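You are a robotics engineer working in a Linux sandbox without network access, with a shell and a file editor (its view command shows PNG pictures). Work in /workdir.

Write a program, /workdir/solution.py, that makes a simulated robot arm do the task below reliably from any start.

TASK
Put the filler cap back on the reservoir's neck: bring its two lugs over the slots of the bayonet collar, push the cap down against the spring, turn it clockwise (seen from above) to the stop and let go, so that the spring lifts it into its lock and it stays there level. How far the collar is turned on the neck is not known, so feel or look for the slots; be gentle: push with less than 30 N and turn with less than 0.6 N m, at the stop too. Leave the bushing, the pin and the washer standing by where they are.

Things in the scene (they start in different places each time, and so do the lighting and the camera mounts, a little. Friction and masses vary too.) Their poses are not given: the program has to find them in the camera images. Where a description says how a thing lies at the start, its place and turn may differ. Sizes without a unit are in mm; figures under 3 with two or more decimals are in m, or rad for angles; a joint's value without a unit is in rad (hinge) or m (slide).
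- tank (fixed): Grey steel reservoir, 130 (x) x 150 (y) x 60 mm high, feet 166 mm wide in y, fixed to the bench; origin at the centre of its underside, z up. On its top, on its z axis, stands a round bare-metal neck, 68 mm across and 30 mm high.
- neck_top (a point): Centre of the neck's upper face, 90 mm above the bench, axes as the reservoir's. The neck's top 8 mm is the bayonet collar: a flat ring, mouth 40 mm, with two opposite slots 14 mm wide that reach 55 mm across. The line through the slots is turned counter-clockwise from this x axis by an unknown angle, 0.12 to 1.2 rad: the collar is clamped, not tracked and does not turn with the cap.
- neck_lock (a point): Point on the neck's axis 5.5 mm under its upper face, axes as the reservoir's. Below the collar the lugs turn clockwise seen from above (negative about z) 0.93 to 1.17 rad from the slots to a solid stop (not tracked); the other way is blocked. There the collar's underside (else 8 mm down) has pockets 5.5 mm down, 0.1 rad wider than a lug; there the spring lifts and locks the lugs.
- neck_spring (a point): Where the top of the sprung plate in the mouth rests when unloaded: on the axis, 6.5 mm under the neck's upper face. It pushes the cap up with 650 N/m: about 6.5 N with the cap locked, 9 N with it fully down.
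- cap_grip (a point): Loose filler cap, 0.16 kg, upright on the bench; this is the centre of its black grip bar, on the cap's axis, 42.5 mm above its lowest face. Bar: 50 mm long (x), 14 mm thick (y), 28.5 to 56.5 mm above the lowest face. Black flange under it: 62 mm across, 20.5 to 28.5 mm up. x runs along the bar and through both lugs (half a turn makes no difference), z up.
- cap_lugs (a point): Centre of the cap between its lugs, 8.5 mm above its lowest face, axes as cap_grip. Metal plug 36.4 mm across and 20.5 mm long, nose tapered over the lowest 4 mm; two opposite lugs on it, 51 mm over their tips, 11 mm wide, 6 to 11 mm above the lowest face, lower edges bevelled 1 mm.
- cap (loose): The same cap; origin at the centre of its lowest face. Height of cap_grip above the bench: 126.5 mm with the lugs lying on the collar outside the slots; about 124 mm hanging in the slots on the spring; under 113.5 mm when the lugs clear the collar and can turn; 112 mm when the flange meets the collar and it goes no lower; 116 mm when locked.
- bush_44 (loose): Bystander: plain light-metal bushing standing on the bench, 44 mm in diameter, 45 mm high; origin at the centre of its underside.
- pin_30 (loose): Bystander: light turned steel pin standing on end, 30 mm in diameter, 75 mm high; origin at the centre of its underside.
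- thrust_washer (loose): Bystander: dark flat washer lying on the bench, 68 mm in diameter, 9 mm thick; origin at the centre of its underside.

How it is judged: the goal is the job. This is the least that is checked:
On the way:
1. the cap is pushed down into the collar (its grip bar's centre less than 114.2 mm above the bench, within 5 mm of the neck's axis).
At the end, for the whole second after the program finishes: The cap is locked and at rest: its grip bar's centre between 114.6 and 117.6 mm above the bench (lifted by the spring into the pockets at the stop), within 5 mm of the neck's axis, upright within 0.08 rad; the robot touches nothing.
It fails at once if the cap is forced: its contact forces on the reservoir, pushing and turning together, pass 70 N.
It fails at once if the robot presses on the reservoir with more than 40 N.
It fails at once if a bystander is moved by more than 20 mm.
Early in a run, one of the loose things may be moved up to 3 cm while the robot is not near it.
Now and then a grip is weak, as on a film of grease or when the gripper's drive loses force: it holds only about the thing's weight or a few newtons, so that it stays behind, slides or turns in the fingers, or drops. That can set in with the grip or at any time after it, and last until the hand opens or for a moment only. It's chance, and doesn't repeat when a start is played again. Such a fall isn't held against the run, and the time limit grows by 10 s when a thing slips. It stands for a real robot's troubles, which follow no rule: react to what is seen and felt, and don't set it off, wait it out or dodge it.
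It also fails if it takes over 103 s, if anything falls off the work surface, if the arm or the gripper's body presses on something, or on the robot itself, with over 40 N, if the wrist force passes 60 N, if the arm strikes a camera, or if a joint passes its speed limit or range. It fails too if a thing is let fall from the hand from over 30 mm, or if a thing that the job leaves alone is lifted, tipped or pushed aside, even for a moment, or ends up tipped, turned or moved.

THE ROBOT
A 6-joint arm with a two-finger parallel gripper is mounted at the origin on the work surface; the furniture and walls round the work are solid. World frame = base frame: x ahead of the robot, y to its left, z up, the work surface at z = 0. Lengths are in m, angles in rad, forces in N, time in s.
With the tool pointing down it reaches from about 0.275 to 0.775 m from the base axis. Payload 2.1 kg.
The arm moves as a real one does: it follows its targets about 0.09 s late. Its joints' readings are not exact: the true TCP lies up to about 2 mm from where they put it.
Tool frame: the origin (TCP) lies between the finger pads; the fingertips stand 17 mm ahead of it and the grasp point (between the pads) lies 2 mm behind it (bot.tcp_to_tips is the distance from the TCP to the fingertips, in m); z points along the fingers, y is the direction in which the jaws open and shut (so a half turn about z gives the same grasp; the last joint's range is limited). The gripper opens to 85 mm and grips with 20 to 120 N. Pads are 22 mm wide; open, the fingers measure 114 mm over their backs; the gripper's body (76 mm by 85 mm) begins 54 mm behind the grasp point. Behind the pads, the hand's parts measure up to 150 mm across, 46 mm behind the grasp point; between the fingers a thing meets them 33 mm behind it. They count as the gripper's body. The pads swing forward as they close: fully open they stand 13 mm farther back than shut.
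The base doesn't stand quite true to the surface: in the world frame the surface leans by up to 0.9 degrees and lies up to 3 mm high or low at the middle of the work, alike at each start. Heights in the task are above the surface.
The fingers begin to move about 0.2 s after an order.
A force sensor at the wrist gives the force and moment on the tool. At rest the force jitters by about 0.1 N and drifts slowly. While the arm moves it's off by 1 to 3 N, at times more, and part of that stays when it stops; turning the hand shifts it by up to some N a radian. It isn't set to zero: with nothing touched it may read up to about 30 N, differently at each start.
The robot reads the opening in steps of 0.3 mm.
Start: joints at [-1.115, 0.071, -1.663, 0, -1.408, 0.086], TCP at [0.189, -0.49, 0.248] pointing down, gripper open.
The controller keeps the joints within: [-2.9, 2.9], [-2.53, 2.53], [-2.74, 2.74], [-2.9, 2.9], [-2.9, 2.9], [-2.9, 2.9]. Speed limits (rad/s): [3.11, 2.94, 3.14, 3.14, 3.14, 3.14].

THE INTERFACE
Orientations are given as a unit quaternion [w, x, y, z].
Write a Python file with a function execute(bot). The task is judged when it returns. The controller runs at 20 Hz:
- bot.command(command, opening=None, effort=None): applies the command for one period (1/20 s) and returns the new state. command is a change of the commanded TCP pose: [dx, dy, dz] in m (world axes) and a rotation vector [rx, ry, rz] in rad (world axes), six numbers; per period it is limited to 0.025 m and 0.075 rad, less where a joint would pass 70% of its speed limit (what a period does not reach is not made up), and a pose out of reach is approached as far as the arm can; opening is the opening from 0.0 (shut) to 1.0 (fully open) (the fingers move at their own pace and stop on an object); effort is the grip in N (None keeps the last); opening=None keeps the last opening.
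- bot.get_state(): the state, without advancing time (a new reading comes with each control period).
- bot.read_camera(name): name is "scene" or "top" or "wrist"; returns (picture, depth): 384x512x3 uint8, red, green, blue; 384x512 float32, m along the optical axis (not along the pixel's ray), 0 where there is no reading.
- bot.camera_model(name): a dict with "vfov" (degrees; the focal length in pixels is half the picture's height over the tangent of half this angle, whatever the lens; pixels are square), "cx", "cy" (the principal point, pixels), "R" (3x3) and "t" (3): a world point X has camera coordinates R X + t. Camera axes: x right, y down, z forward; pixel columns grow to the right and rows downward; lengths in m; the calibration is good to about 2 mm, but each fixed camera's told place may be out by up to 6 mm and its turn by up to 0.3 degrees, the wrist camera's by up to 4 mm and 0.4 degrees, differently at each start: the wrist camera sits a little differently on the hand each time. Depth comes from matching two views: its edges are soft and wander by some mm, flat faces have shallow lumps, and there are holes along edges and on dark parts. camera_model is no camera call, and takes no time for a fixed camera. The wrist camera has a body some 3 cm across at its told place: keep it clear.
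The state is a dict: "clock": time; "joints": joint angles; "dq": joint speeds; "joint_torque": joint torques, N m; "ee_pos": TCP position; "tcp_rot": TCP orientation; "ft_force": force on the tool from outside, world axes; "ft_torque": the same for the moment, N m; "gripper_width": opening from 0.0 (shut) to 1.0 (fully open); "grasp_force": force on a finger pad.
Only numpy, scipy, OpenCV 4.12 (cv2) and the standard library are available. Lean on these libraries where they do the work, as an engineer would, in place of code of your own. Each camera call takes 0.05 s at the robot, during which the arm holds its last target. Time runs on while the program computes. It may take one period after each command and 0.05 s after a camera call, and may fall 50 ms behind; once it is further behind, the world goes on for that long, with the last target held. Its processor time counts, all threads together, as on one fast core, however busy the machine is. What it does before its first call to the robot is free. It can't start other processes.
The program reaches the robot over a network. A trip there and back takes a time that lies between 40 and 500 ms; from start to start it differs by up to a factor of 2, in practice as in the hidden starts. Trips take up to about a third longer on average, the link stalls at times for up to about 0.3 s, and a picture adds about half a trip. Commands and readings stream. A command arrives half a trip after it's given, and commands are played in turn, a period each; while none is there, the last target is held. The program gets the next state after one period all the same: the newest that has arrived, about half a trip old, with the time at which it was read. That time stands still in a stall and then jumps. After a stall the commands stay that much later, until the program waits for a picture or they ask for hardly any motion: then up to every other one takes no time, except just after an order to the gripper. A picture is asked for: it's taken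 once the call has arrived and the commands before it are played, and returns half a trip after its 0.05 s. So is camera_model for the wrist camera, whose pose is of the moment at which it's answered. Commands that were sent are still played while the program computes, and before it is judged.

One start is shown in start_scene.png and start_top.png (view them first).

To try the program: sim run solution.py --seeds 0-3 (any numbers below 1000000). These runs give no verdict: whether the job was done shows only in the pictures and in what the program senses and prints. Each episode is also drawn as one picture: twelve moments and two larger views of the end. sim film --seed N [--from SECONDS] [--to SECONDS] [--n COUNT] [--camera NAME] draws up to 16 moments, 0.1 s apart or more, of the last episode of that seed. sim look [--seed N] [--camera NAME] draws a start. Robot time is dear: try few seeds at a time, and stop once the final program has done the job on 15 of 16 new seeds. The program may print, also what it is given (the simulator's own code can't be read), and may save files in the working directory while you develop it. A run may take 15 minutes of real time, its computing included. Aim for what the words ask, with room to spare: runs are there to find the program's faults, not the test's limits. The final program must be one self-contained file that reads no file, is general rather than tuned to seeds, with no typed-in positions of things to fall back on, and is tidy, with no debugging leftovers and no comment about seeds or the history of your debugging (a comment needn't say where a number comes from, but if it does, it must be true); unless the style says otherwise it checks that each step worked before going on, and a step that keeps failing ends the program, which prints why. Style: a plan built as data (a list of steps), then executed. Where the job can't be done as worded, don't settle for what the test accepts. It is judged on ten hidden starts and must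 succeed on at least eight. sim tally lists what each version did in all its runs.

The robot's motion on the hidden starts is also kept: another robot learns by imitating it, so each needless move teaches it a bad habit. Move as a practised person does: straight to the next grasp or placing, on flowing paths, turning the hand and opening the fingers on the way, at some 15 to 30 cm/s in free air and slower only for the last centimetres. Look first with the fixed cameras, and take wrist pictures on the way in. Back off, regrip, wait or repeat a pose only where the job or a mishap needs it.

View /workdir/start_scene.png

View /workdir/start_top.png

```bash
cd /workdir; ls -la; sim --help; sim run --help; python3 -V; nproc
```

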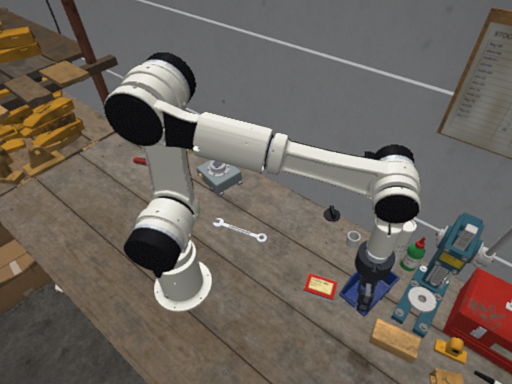

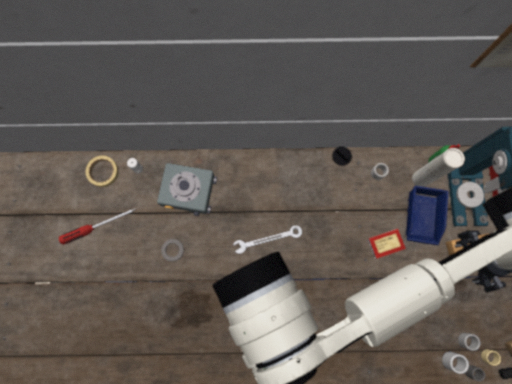

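```text
total 592
drwxr-xr-x  3 agent agent   4096 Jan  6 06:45 .
drwxr-xr-x 23 root  root    4096 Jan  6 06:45 ..
drwxr-xr-x  2 agent agent   4096 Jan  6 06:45 pics
-rw-r--r--  1 agent agent 299044 Jan  1  1970 start_scene.png
-rw-r--r--  1 agent agent 289531 Jan  1  1970 start_top.png
usage: sim [-h] {run,look,film,tally} ...

positional arguments:
  {run,look,film,tally}

options:
  -h, --help            show this help message and exit
usage: sim run [-h] [--seeds SEEDS] [--film] program

positional arguments:
  program

options:
  -h, --help     show this help message and exit
  --seeds SEEDS
  --film
Python 3.13.15
4
```

```bash
cd /workdir; sim look --help; sim film --help; mkdir -p d; cat > cap0.py <<'E'
import numpy as np, pickle, time, os
def execute(bot):
    out={}
    s=bot.get_state(); print(s, bot.tcp_to_tips); out['s']=s
    for n in ['top','scene','wrist']:
        out[n]=(bot.read_camera(n),bot.camera_model(n)); print(n,out[n][1],bot.get_state()['clock'])
    k=len(os.listdir('/workdir/d'))
    pickle.dump(out,open(f'/workdir/d/s{k}.pkl','wb'))
    print([a for a in dir(bot) if a[0]!='_'])
E
sim run cap0.py --seeds 0-5; ls d pics
```

```text
usage: sim look [-h] [--seed SEED] [--camera CAMERA]

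options:
  -h, --help       show this help message and exit
  --seed SEED
  --camera CAMERA
usage: sim film [-h] [--seed SEED] [--from START] [--to STOP] [--n N]
                [--camera CAMERA]

options:
  -h, --help       show this help message and exit
  --seed SEED
  --from START
  --to STOP
  --n N
  --camera CAMERA
seed 0: ran (2.36 s)
  peaks (forces smoothed over 0.04 s; joint_speed as a share of its limit): {'wrist_N': 0.02, 'joint_speed': 0.0}
  printed:
    {'clock': 0.0, 'joints': array([-1.11550514e+00,  7.06250367e-02, -1.66373325e+00,  7.29088671e-05,
           -1.40771062e+00,  8.64809739e-02]), 'dq': array([ 8.89256183e-04, -9.76736828e-04, -1.81820941e-03, -9.35510216e-04,
           -2.57183621e-03, -9.17739794e-05]), 'joint_torque': array([-8.78780053e-02, -2.75479951e+01,  2.14176632e+01, -8.09075402e-01,
            2.05608179e-02,  9.38401332e-03]), 'ee_pos': array([ 0.18921434, -0.48952908,  0.24804111]), 'tcp_rot': array([-1.48495601e-04,  8.24771110e-01, -5.65466672e-01, -1.89593734e-04]), 'ft_force': array([  7.55346315,  14.51977632, -24.32075339]), 'ft_torque': array([ 0.47830996, -0.0210665 ,  0.13647104]), 'grasp_force': 0.0, 'gripper_width': 1.0013348946135832} 0.017
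    top {'vfov': 47.02674937447323, 'cx': 252.98091673795105, 'cy': 187.8639840320687, 'R': array([[-0.00436116, -0.99997452, -0.00565129],
           [-0.97783925,  0.00544739, -0.20928623],
           [ 0.20931169,  0.00461332, -0.97783809]]), 't': array([0.0486783 , 0.42999372, 1.30609128])} 0.1917
    scene {'vfov': 59.57882637344832, 'cx': 259.9475114978944, 'cy': 191.8139903741863, 'R': array([[ 0.64628738, -0.76255334, -0.02872335],
           [-0.57205134, -0.45923218, -0.67960508],
           [ 0.50504444,  0.45565142, -0.73301562]]), 't': array([-0.2394382 ,  0.28796039,  1.10090991])} 0.5417
    wrist {'vfov': 59.46782999925612, 'cx': 257.0795099219157, 'cy': 189.90779114067323, 'R': array([[-9.32508272e-01, -3.61148181e-01,  5.59681288e-04],
           [-3.40994752e-01,  8.80979143e-01,  3.28021843e-01],
           [-1.18957559e-01,  3.05692234e-01, -9.44669973e-01]]), 't': array([0.007131  , 0.45292865, 0.55339826])} 0.9917
    ['MotionError', 'camera_model', 'command', 'get_state', 'read_camera', 'tcp_to_tips']
seed 1: ran (2.1 s)
  peaks (forces smoothed over 0.04 s; joint_speed as a share of its limit): {'wrist_N': 0.02, 'joint_speed': 0.0}
  printed:
    {'clock': 0.0, 'joints': array([-1.11549630e+00,  7.06331362e-02, -1.66374557e+00,  6.41116575e-05,
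           -1.40770812e+00,  8.65043508e-02]), 'dq': array([-5.83113511e-04,  6.11811207e-05, -1.50417834e-03, -1.37983727e-04,
            1.52530906e-03,  1.76601845e-03]), 'joint_torque': array([-8.28081787e-02, -2.75786523e+01,  2.14292343e+01, -8.05603438e-01,
            4.63955259e-02,  2.18037019e-02]), 'ee_pos': array([ 0.18921439, -0.48952472,  0.2480312 ]), 'tcp_rot': array([-1.49125494e-04,  8.24767402e-01, -5.65472077e-01, -1.99535516e-04]), 'ft_force': array([  2.16279323, -13.84068614,  -6.2713963 ]), 'ft_torque': array([ 0.03862957, -0.00097889,  0.02254233]), 'grasp_force': 0.0, 'gripper_width': 1.0013348946135832} 0.017
    top {'vfov': 47.02674937447323, 'cx': 252.98091673795105, 'cy': 187.8639840320687, 'R': array([[-1.89927402e-02, -9.99813559e-01, -3.48195814e-03],
           [-9.82495645e-01,  1.93090291e-02, -1.85282131e-01],
           [ 1.85314820e-01, -9.80066700e-05, -9.82679199e-01]]), 't': array([0.03718217, 0.39644044, 1.31199953])} 0.1583
    scene {'vfov': 59.57882637344832, 'cx': 259.9475114978944, 'cy': 191.8139903741863, 'R': array([[ 0.65594479, -0.7547661 , -0.00803605],
           [-0.55186612, -0.4722927 , -0.68730153],
           [ 0.51495653,  0.45526668, -0.72632777]]), 't': array([-0.25017804,  0.3127101 ,  1.0817245 ])} 0.4
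    wrist {'vfov': 59.46782999925612, 'cx': 257.0795099219157, 'cy': 189.90779114067323, 'R': array([[-9.32508312e-01, -3.61148080e-01,  5.59727236e-04],
           [-3.40994666e-01,  8.80979246e-01,  3.28021653e-01],
           [-1.18957498e-01,  3.05692054e-01, -9.44670039e-01]]), 't': array([0.00712864, 0.45292894, 0.55339664])} 0.7417
    ['MotionError', 'camera_model', 'command', 'get_state', 'read_camera', 'tcp_to_tips']
seed 2: ran (1.97 s)
  peaks (forces smoothed over 0.04 s; joint_speed as a share of its limit): {'wrist_N': 0.02, 'joint_speed': 0.0}
  printed:
    {'clock': 0.0, 'joints': array([-1.11548441e+00,  7.06334387e-02, -1.66373989e+00,  7.20847044e-05,
           -1.40771774e+00,  8.65114412e-02]), 'dq': array([-0.00084863, -0.00126816,  0.00166797,  0.00071884,  0.00049363,
           -0.00165736]), 'joint_torque': array([-8.77940183e-02, -2.75992604e+01,  2.14167496e+01, -8.09541470e-01,
            2.26821940e-02, -1.68083201e-02]), 'ee_pos': array([ 0.18922202, -0.48952067,  0.24803345]), 'tcp_rot': array([-1.53589591e-04,  8.24768394e-01, -5.65470630e-01, -1.99444144e-04]), 'ft_force': array([ -0.56473485,  -5.27534707, -20.8710299 ]), 'ft_torque': array([ 0.1231659 , -0.31372939,  0.07665042]), 'grasp_force': 0.0, 'gripper_width': 1.0013348946135832} 0.017
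    top {'vfov': 47.02674937447323, 'cx': 252.98091673795105, 'cy': 187.8639840320687, 'R': array([[-0.02447589, -0.99959457, -0.01454738],
           [-0.97860774,  0.02693037, -0.20396482],
           [ 0.2042739 ,  0.00924395, -0.97887013]]), 't': array([0.0454313 , 0.41374791, 1.33482571])} 0.1417
    scene {'vfov': 59.57882637344832, 'cx': 259.9475114978944, 'cy': 191.8139903741863, 'R': array([[ 0.66015449, -0.75112232, -0.00336203],
           [-0.55202781, -0.48212709, -0.68030784],
           [ 0.50937348,  0.45096421, -0.73291878]]), 't': array([-0.25226204,  0.28385333,  1.10808361])} 0.3417
    wrist {'vfov': 59.46782999925612, 'cx': 257.0795099219157, 'cy': 189.90779114067323, 'R': array([[-9.32508270e-01, -3.61148187e-01,  5.59710189e-04],
           [-3.40994762e-01,  8.80979178e-01,  3.28021738e-01],
           [-1.18957549e-01,  3.05692125e-01, -9.44670009e-01]]), 't': array([0.00712573, 0.4529324 , 0.55339559])} 0.625
    ['MotionError', 'camera_model', 'command', 'get_state', 'read_camera', 'tcp_to_tips']
seed 3: ran (2.23 s)
  peaks (forces smoothed over 0.04 s; joint_speed as a share of its limit): {'wrist_N': 0.02, 'joint_speed': 0.0}
  printed:
    {'clock': 0.0, 'joints': array([-1.11549298e+00,  7.06318485e-02, -1.66374871e+00,  7.10803340e-05,
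           -1.40769623e+00,  8.64996940e-02]), 'dq': array([-0.00119927,  0.00074967,  0.000547  ,  0.00114267, -0.00121712,
           -0.00115736]), 'joint_torque': array([-1.07361486e-01, -2.76338841e+01,  2.14114826e+01, -7.83312502e-01,
            3.37145063e-02, -3.32030084e-03]), 'ee_pos': array([ 0.18921897, -0.48952533,  0.24802993]), 'tcp_rot': array([-1.49648259e-04,  8.24769339e-01, -5.65469254e-01, -1.93473699e-04]), 'ft_force': array([ 6.85297716, -0.01491987,  0.66466096]), 'ft_torque': array([-0.00933339, -0.08772159,  0.05894573]), 'grasp_force': 0.0, 'gripper_width': 1.0013348946135832} 0.017
    top {'vfov': 47.02674937447323, 'cx': 252.98091673795105, 'cy': 187.8639840320687, 'R': array([[-0.012273  , -0.99985352, -0.01192953],
           [-0.98128672,  0.01433611, -0.19201781],
           [ 0.19216071,  0.00934965, -0.98131893]]), 't': array([0.03990117, 0.411751  , 1.33193238])} 0.1917
    scene {'vfov': 59.57882637344832, 'cx': 259.9475114978944, 'cy': 191.8139903741863, 'R': array([[ 0.68695595, -0.72654936,  0.01474992],
           [-0.52275635, -0.50816426, -0.68446686],
           [ 0.50479433,  0.46248797, -0.72889475]]), 't': array([-0.24858003,  0.29459548,  1.1022605 ])} 0.4583
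    wrist {'vfov': 59.46782999925612, 'cx': 257.0795099219157, 'cy': 189.90779114067323, 'R': array([[-9.32508305e-01, -3.61148096e-01,  5.59589496e-04],
           [-3.40994675e-01,  8.80979098e-01,  3.28022043e-01],
           [-1.18957523e-01,  3.05692462e-01, -9.44669903e-01]]), 't': array([0.00712959, 0.45292917, 0.55339736])} 0.8667
    ['MotionError', 'camera_model', 'command', 'get_state', 'read_camera', 'tcp_to_tips']
seed 4: ran (1.95 s)
  peaks (forces smoothed over 0.04 s; joint_speed as a share of its limit): {'wrist_N': 0.02, 'joint_speed': 0.0}
  printed:
    {'clock': 0.0, 'joints': array([-1.11549422e+00,  7.06335083e-02, -1.66374238e+00,  7.81669264e-05,
           -1.40770628e+00,  8.64990915e-02]), 'dq': array([-0.00040815,  0.00019004, -0.00029162, -0.00099976, -0.00177921,
            0.0004147 ]), 'joint_torque': array([-9.18712355e-02, -2.76174000e+01,  2.14113779e+01, -8.00270235e-01,
            1.77403653e-03, -1.27611435e-02]), 'ee_pos': array([ 0.18921996, -0.48952395,  0.24803185]), 'tcp_rot': array([-1.54015631e-04,  8.24768832e-01, -5.65469992e-01, -1.94094653e-04]), 'ft_force': array([-17.06984598,  -1.4391815 ,  -5.15676532]), 'ft_torque': array([-0.07617752,  0.46997657,  0.12856712]), 'grasp_force': 0.0, 'gripper_width': 1.0013348946135832} 0.017
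    top {'vfov': 47.02674937447323, 'cx': 252.98091673795105, 'cy': 187.8639840320687, 'R': array([[-0.0717138 , -0.9973277 , -0.01394959],
           [-0.97461131,  0.07304077, -0.211655  ],
           [ 0.21210828, -0.00158316, -0.97724489]]), 't': array([0.05843816, 0.43078828, 1.29689649])} 0.125
    scene {'vfov': 59.57882637344832, 'cx': 259.9475114978944, 'cy': 191.8139903741863, 'R': array([[ 0.65294194, -0.75740622, -0.00162718],
           [-0.56534679, -0.48594014, -0.6665172 ],
           [ 0.50403356,  0.43611696, -0.74548787]]), 't': array([-0.25187216,  0.29506982,  1.10501255])} 0.325
    wrist {'vfov': 59.46782999925612, 'cx': 257.0795099219157, 'cy': 189.90779114067323, 'R': array([[-9.32508317e-01, -3.61148065e-01,  5.59674664e-04],
           [-3.40994613e-01,  8.80979103e-01,  3.28022095e-01],
           [-1.18957606e-01,  3.05692485e-01, -9.44669885e-01]]), 't': array([0.00712859, 0.45292785, 0.55339623])} 0.6083
    ['MotionError', 'camera_model', 'command', 'get_state', 'read_camera', 'tcp_to_tips']
seed 5: ran (2.23 s)
  peaks (forces smoothed over 0.04 s; joint_speed as a share of its limit): {'wrist_N': 0.02, 'joint_speed': 0.0}
  printed:
    {'clock': 0.0, 'joints': array([-1.11549231e+00,  7.06241370e-02, -1.66374468e+00,  5.76026221e-05,
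           -1.40770460e+00,  8.64879865e-02]), 'dq': array([ 0.00040311,  0.00193293, -0.00072403, -0.00194973, -0.00014029,
           -0.00012525]), 'joint_torque': array([-8.95587128e-02, -2.76602489e+01,  2.13879611e+01, -7.89494640e-01,
           -4.50077440e-03,  1.09167805e-02]), 'ee_pos': array([ 0.1892154 , -0.48952651,  0.2480367 ]), 'tcp_rot': array([-1.43031205e-04,  8.24773458e-01, -5.65463248e-01, -1.95276940e-04]), 'ft_force': array([  3.32343882, -17.07846557,  -3.33905919]), 'ft_torque': array([-1.16527381, -0.12815954, -0.50922902]), 'grasp_force': 0.0, 'gripper_width': 1.0013348946135832} 0.017
    top {'vfov': 47.02674937447323, 'cx': 252.98091673795105, 'cy': 187.8639840320687, 'R': array([[-0.03693635, -0.99926388, -0.01036333],
           [-0.97532082,  0.03830643, -0.21744403],
           [ 0.21768095,  0.00207598, -0.97601777]]), 't': array([0.04713669, 0.42065343, 1.33072475])} 0.1167
    scene {'vfov': 59.57882637344832, 'cx': 259.9475114978944, 'cy': 191.8139903741863, 'R': array([[ 0.64026871, -0.76801816, -0.01428554],
           [-0.55837099, -0.452561  , -0.6952772 ],
           [ 0.52752044,  0.45314087, -0.71859971]]), 't': array([-0.23990941,  0.32782113,  1.07706998])} 0.5167
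    wrist {'vfov': 59.46782999925612, 'cx': 257.0795099219157, 'cy': 189.90779114067323, 'R': array([[-9.32508305e-01, -3.61148096e-01,  5.59589496e-04],
           [-3.40994675e-01,  8.80979098e-01,  3.28022043e-01],
           [-1.18957523e-01,  3.05692462e-01, -9.44669903e-01]]), 't': array([0.00712739, 0.45293209, 0.55339662])} 0.8667
    ['MotionError', 'camera_model', 'command', 'get_state', 'read_camera', 'tcp_to_tips']
6 run
d:
s0.pkl
s1.pkl
s2.pkl
s3.pkl
s4.pkl
s5.pkl

pics:
```

```bash
cd /workdir; cat > v.py <<'E'
import pickle,numpy as np,cv2
def cloud(d,m):
    f=192/np.tan(np.radians(m['vfov'])/2)
    u,v=np.meshgrid(np.arange(512),np.arange(384))
    P=np.stack([(u-m['cx'])/f*d,(v-m['cy'])/f*d,d],-1)
    return (P-m['t'])@m['R']
if __name__=='__main__':
  rows=[]
  for k in range(6):
    o=pickle.load(open(f'd/s{k}.pkl','rb'))
    (im,d),m=o['top']; W=cloud(d,m)
    h=cv2.applyColorMap(np.clip((W[...,2]+.02)/.13*255,0,255).astype('u1'),cv2.COLORMAP_TURBO); h[d==0]=0
    rows.append(np.hstack([im[...,::-1],h,o['scene'][0][0][...,::-1]]))
  cv2.imwrite('a.png',np.vstack(rows[:3]));cv2.imwrite('b.png',np.vstack(rows[3:]))
  cv2.imwrite('c.png',o['wrist'][0][0][...,::-1])
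E
python3 v.py
```

View /workdir/a.png

View /workdir/b.png

View /workdir/c.png

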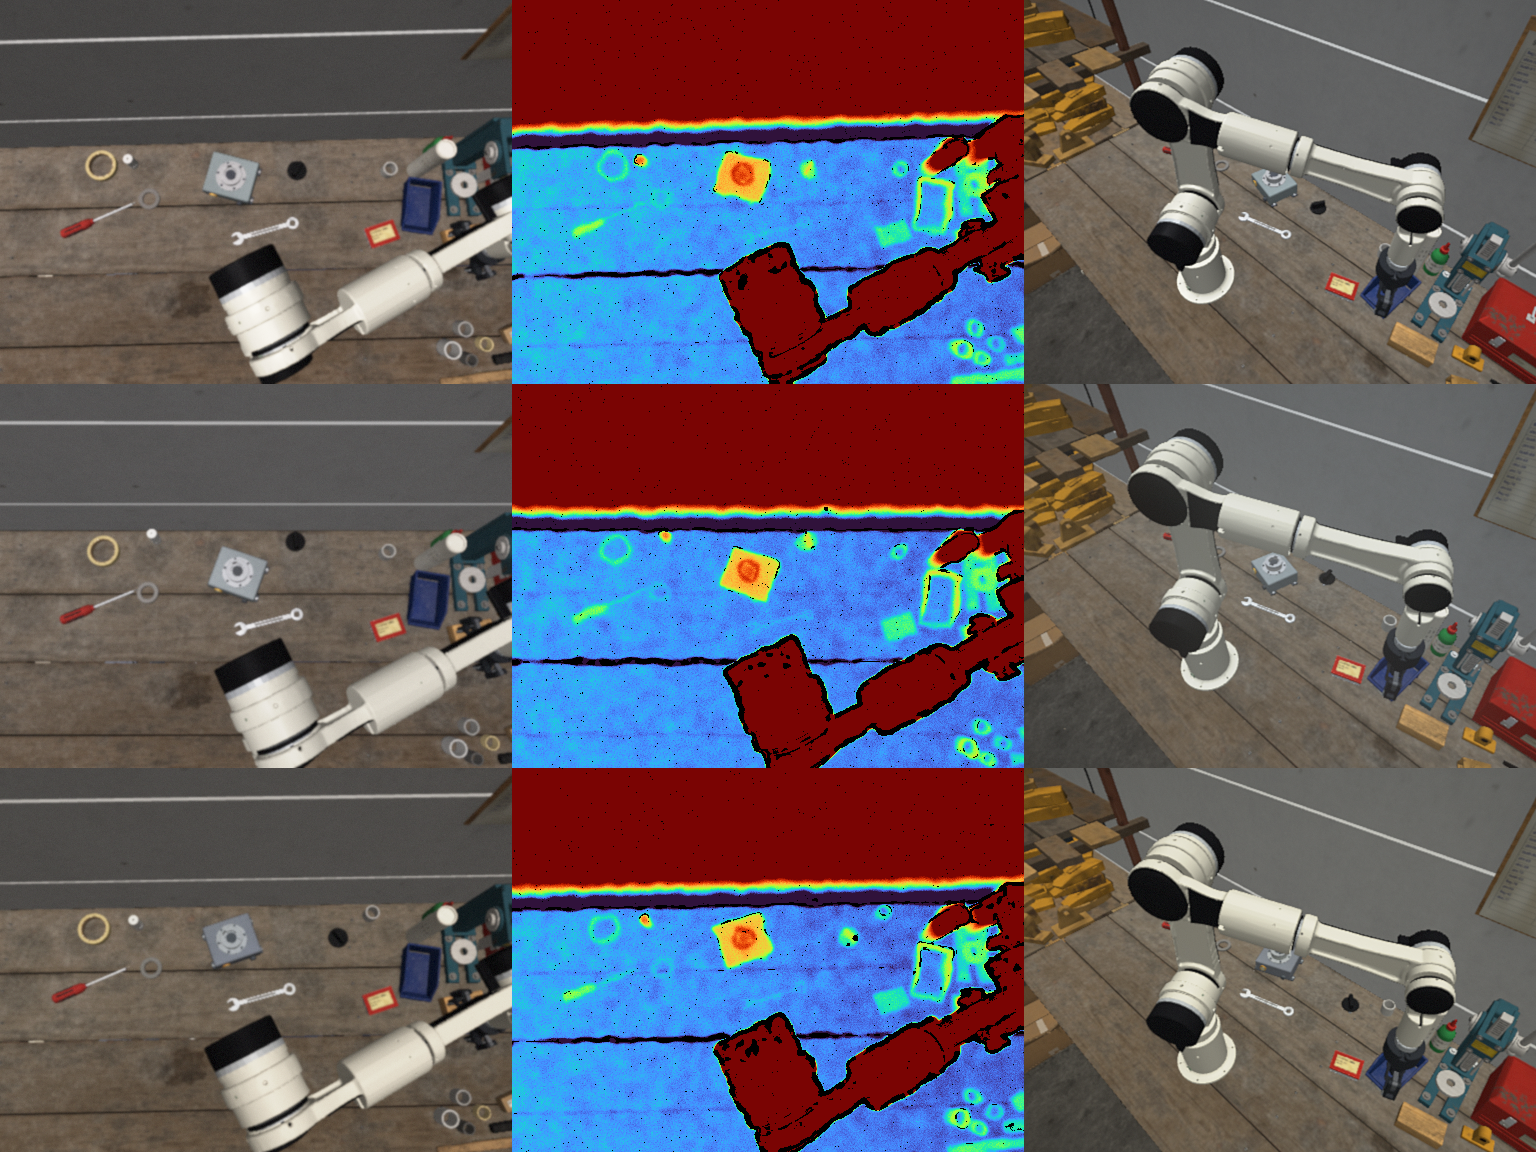

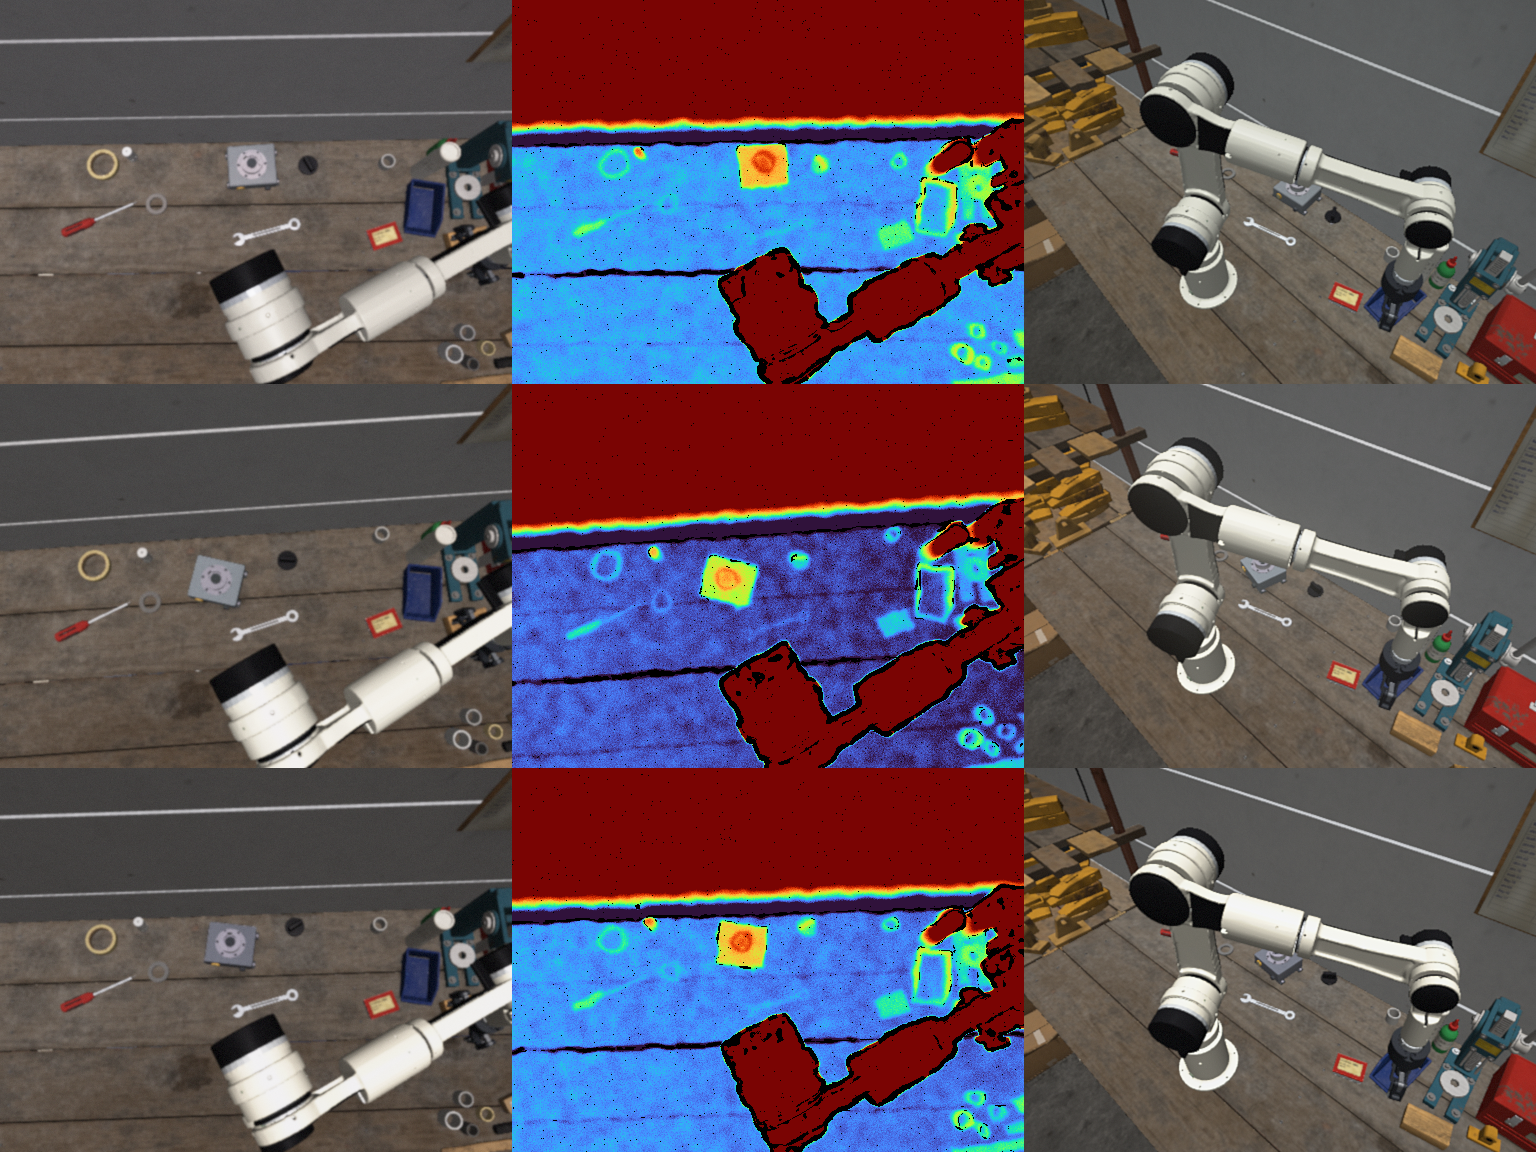

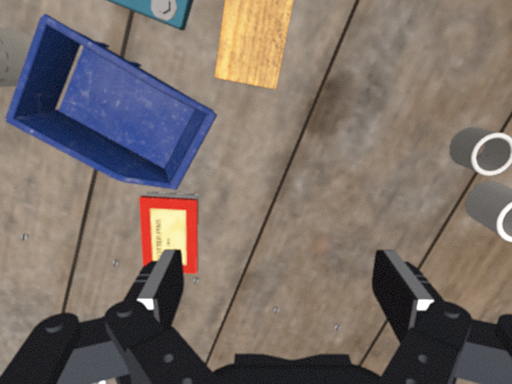

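```bash
cd /workdir; cat > g.py <<'E'
from v import *
from scipy.spatial.transform import Rotation as Ro
np.set_printoptions(precision=4,suppress=True)
pts=[((230,174),(297,170)),((237,187),(296,157)),((231,170),(338,170)),((251,162),(308,165)),((215,194),(287,176)),((230,172),(295,159))]
for k in range(6):
    o=pickle.load(open(f'd/s{k}.pkl','rb'))
    (im,d),m=o['top']; W=cloud(d,m)
    print(k,[W[v,u] for u,v in pts[k]], -m['R'].T@m['t'])
    if k<2:
        print(W[10:170:8,270])
    s=o['s'];q=s['tcp_rot'];R=Ro.from_quat([*q[1:],q[0]]).as_matrix();m=o['wrist'][1]
    print(R.T@(-m['R'].T@m['t']-s['ee_pos']), R.T@m['R'].T)
print(R)
o=pickle.load(open(f'd/s0.pkl','rb'));print(-o['scene'][1]['R'].T@o['scene'][1]['t'])
c=[]
for k in range(6):
    o=pickle.load(open(f'd/s{k}.pkl','rb'));im=o['top'][0][0]
    c.append(np.hstack([cv2.resize(im[v-32:v+32,u-32:u+32,::-1],None,fx=4,fy=4,interpolation=cv2.INTER_CUBIC) for u,v in pts[k]]))
cv2.imwrite('a.png',np.vstack([np.hstack(c[:3]),np.hstack(c[3:])]))
E
python3 g.py
```

View /workdir/a.png

```text
0 [array([0.4505, 0.1031, 0.0874]), array([ 0.4673, -0.1047,  0.0473])] [0.1333 0.0219 1.3917]
[[ 0.6213 -0.0109  0.6593]
 [ 0.6235 -0.0116  0.6303]
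 [ 0.6245 -0.0123  0.6015]
 [ 0.6254 -0.013   0.5709]
 [ 0.6268 -0.0139  0.5374]
 [ 0.6252 -0.0145  0.5069]
 [ 0.6224 -0.0151  0.4765]
 [ 0.6197 -0.0158  0.4437]
 [ 0.6259 -0.0172  0.3902]
 [ 0.6249 -0.0182  0.3476]
 [ 0.6235 -0.0192  0.3024]
 [ 0.6229 -0.0204  0.2513]
 [ 0.6278 -0.0221  0.182 ]
 [ 0.6286 -0.0237  0.1166]
 [ 0.6283 -0.0253  0.0474]
 [ 0.6336 -0.0276 -0.0455]
 [ 0.6228 -0.0285 -0.0995]
 [ 0.5601 -0.024   0.0082]
 [ 0.5331 -0.0231  0.008 ]
 [ 0.5085 -0.0225 -0.0006]]
[ 0.0845 -0.0077 -0.1262] [[ 0.0007 -0.9448 -0.3275]
 [ 1.      0.0005  0.0008]
 [-0.0006 -0.3275  0.9448]]
1 [array([0.4249, 0.0939, 0.0842]), array([ 0.5251, -0.0867,  0.0543])] [0.1473 0.0403 1.3674]
[[ 0.6245  0.0117  0.6604]
 [ 0.6229  0.011   0.6384]
 [ 0.6219  0.0103  0.6141]
 [ 0.6227  0.0093  0.5852]
 [ 0.625   0.0082  0.5519]
 [ 0.6246  0.0072  0.521 ]
 [ 0.6244  0.0062  0.4875]
 [ 0.6283  0.0047  0.4436]
 [ 0.623   0.0039  0.4148]
 [ 0.6236  0.0025  0.3715]
 [ 0.6261  0.0008  0.3203]
 [ 0.6265 -0.0008  0.2696]
 [ 0.6271 -0.0026  0.2136]
 [ 0.6261 -0.0045  0.1564]
 [ 0.6283 -0.0068  0.0849]
 [ 0.6241 -0.0087  0.0238]
 [ 0.625  -0.0114 -0.0591]
 [ 0.1473  0.0403  1.3674]
 [ 0.5496 -0.0084  0.0055]
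 [ 0.5242 -0.0082  0.0013]]
[ 0.0845 -0.0078 -0.1262] [[ 0.0007 -0.9448 -0.3276]
 [ 1.      0.0005  0.0008]
 [-0.0006 -0.3276  0.9448]]
2 [array([0.443 , 0.0937, 0.0865]), array([ 0.4456, -0.2312,  0.0474])] [0.1471 0.0296 1.3629]
[ 0.0845 -0.0077 -0.1262] [[ 0.0007 -0.9448 -0.3276]
 [ 1.      0.0005  0.0008]
 [-0.0006 -0.3276  0.9448]]
3 [array([0.4826, 0.0389, 0.0894]), array([ 0.4819, -0.1386,  0.0438])] [0.1486 0.0215 1.3866]
[ 0.0845 -0.0077 -0.1262] [[ 0.0007 -0.9448 -0.3276]
 [ 1.      0.0005  0.0008]
 [-0.0006 -0.3276  0.9448]]
4 [array([0.4177, 0.1408, 0.0744]), array([ 0.4686, -0.0816,  0.0239])] [0.149  0.0289 1.3594]
[ 0.0845 -0.0077 -0.1262] [[ 0.0007 -0.9448 -0.3276]
 [ 1.      0.0005  0.0008]
 [-0.0006 -0.3276  0.9448]]
5 [array([0.4657, 0.0993, 0.0863]), array([ 0.514 , -0.1065,  0.0341])] [0.1223 0.0282 1.3908]
[ 0.0845 -0.0077 -0.1262] [[ 0.0007 -0.9448 -0.3276]
 [ 1.      0.0005  0.0008]
 [-0.0006 -0.3276  0.9448]]
[[ 0.3605 -0.9328 -0.0002]
 [-0.9328 -0.3605  0.0005]
 [-0.0005 -0.     -1.    ]]
[-0.2412 -0.5523  1.0044]
```

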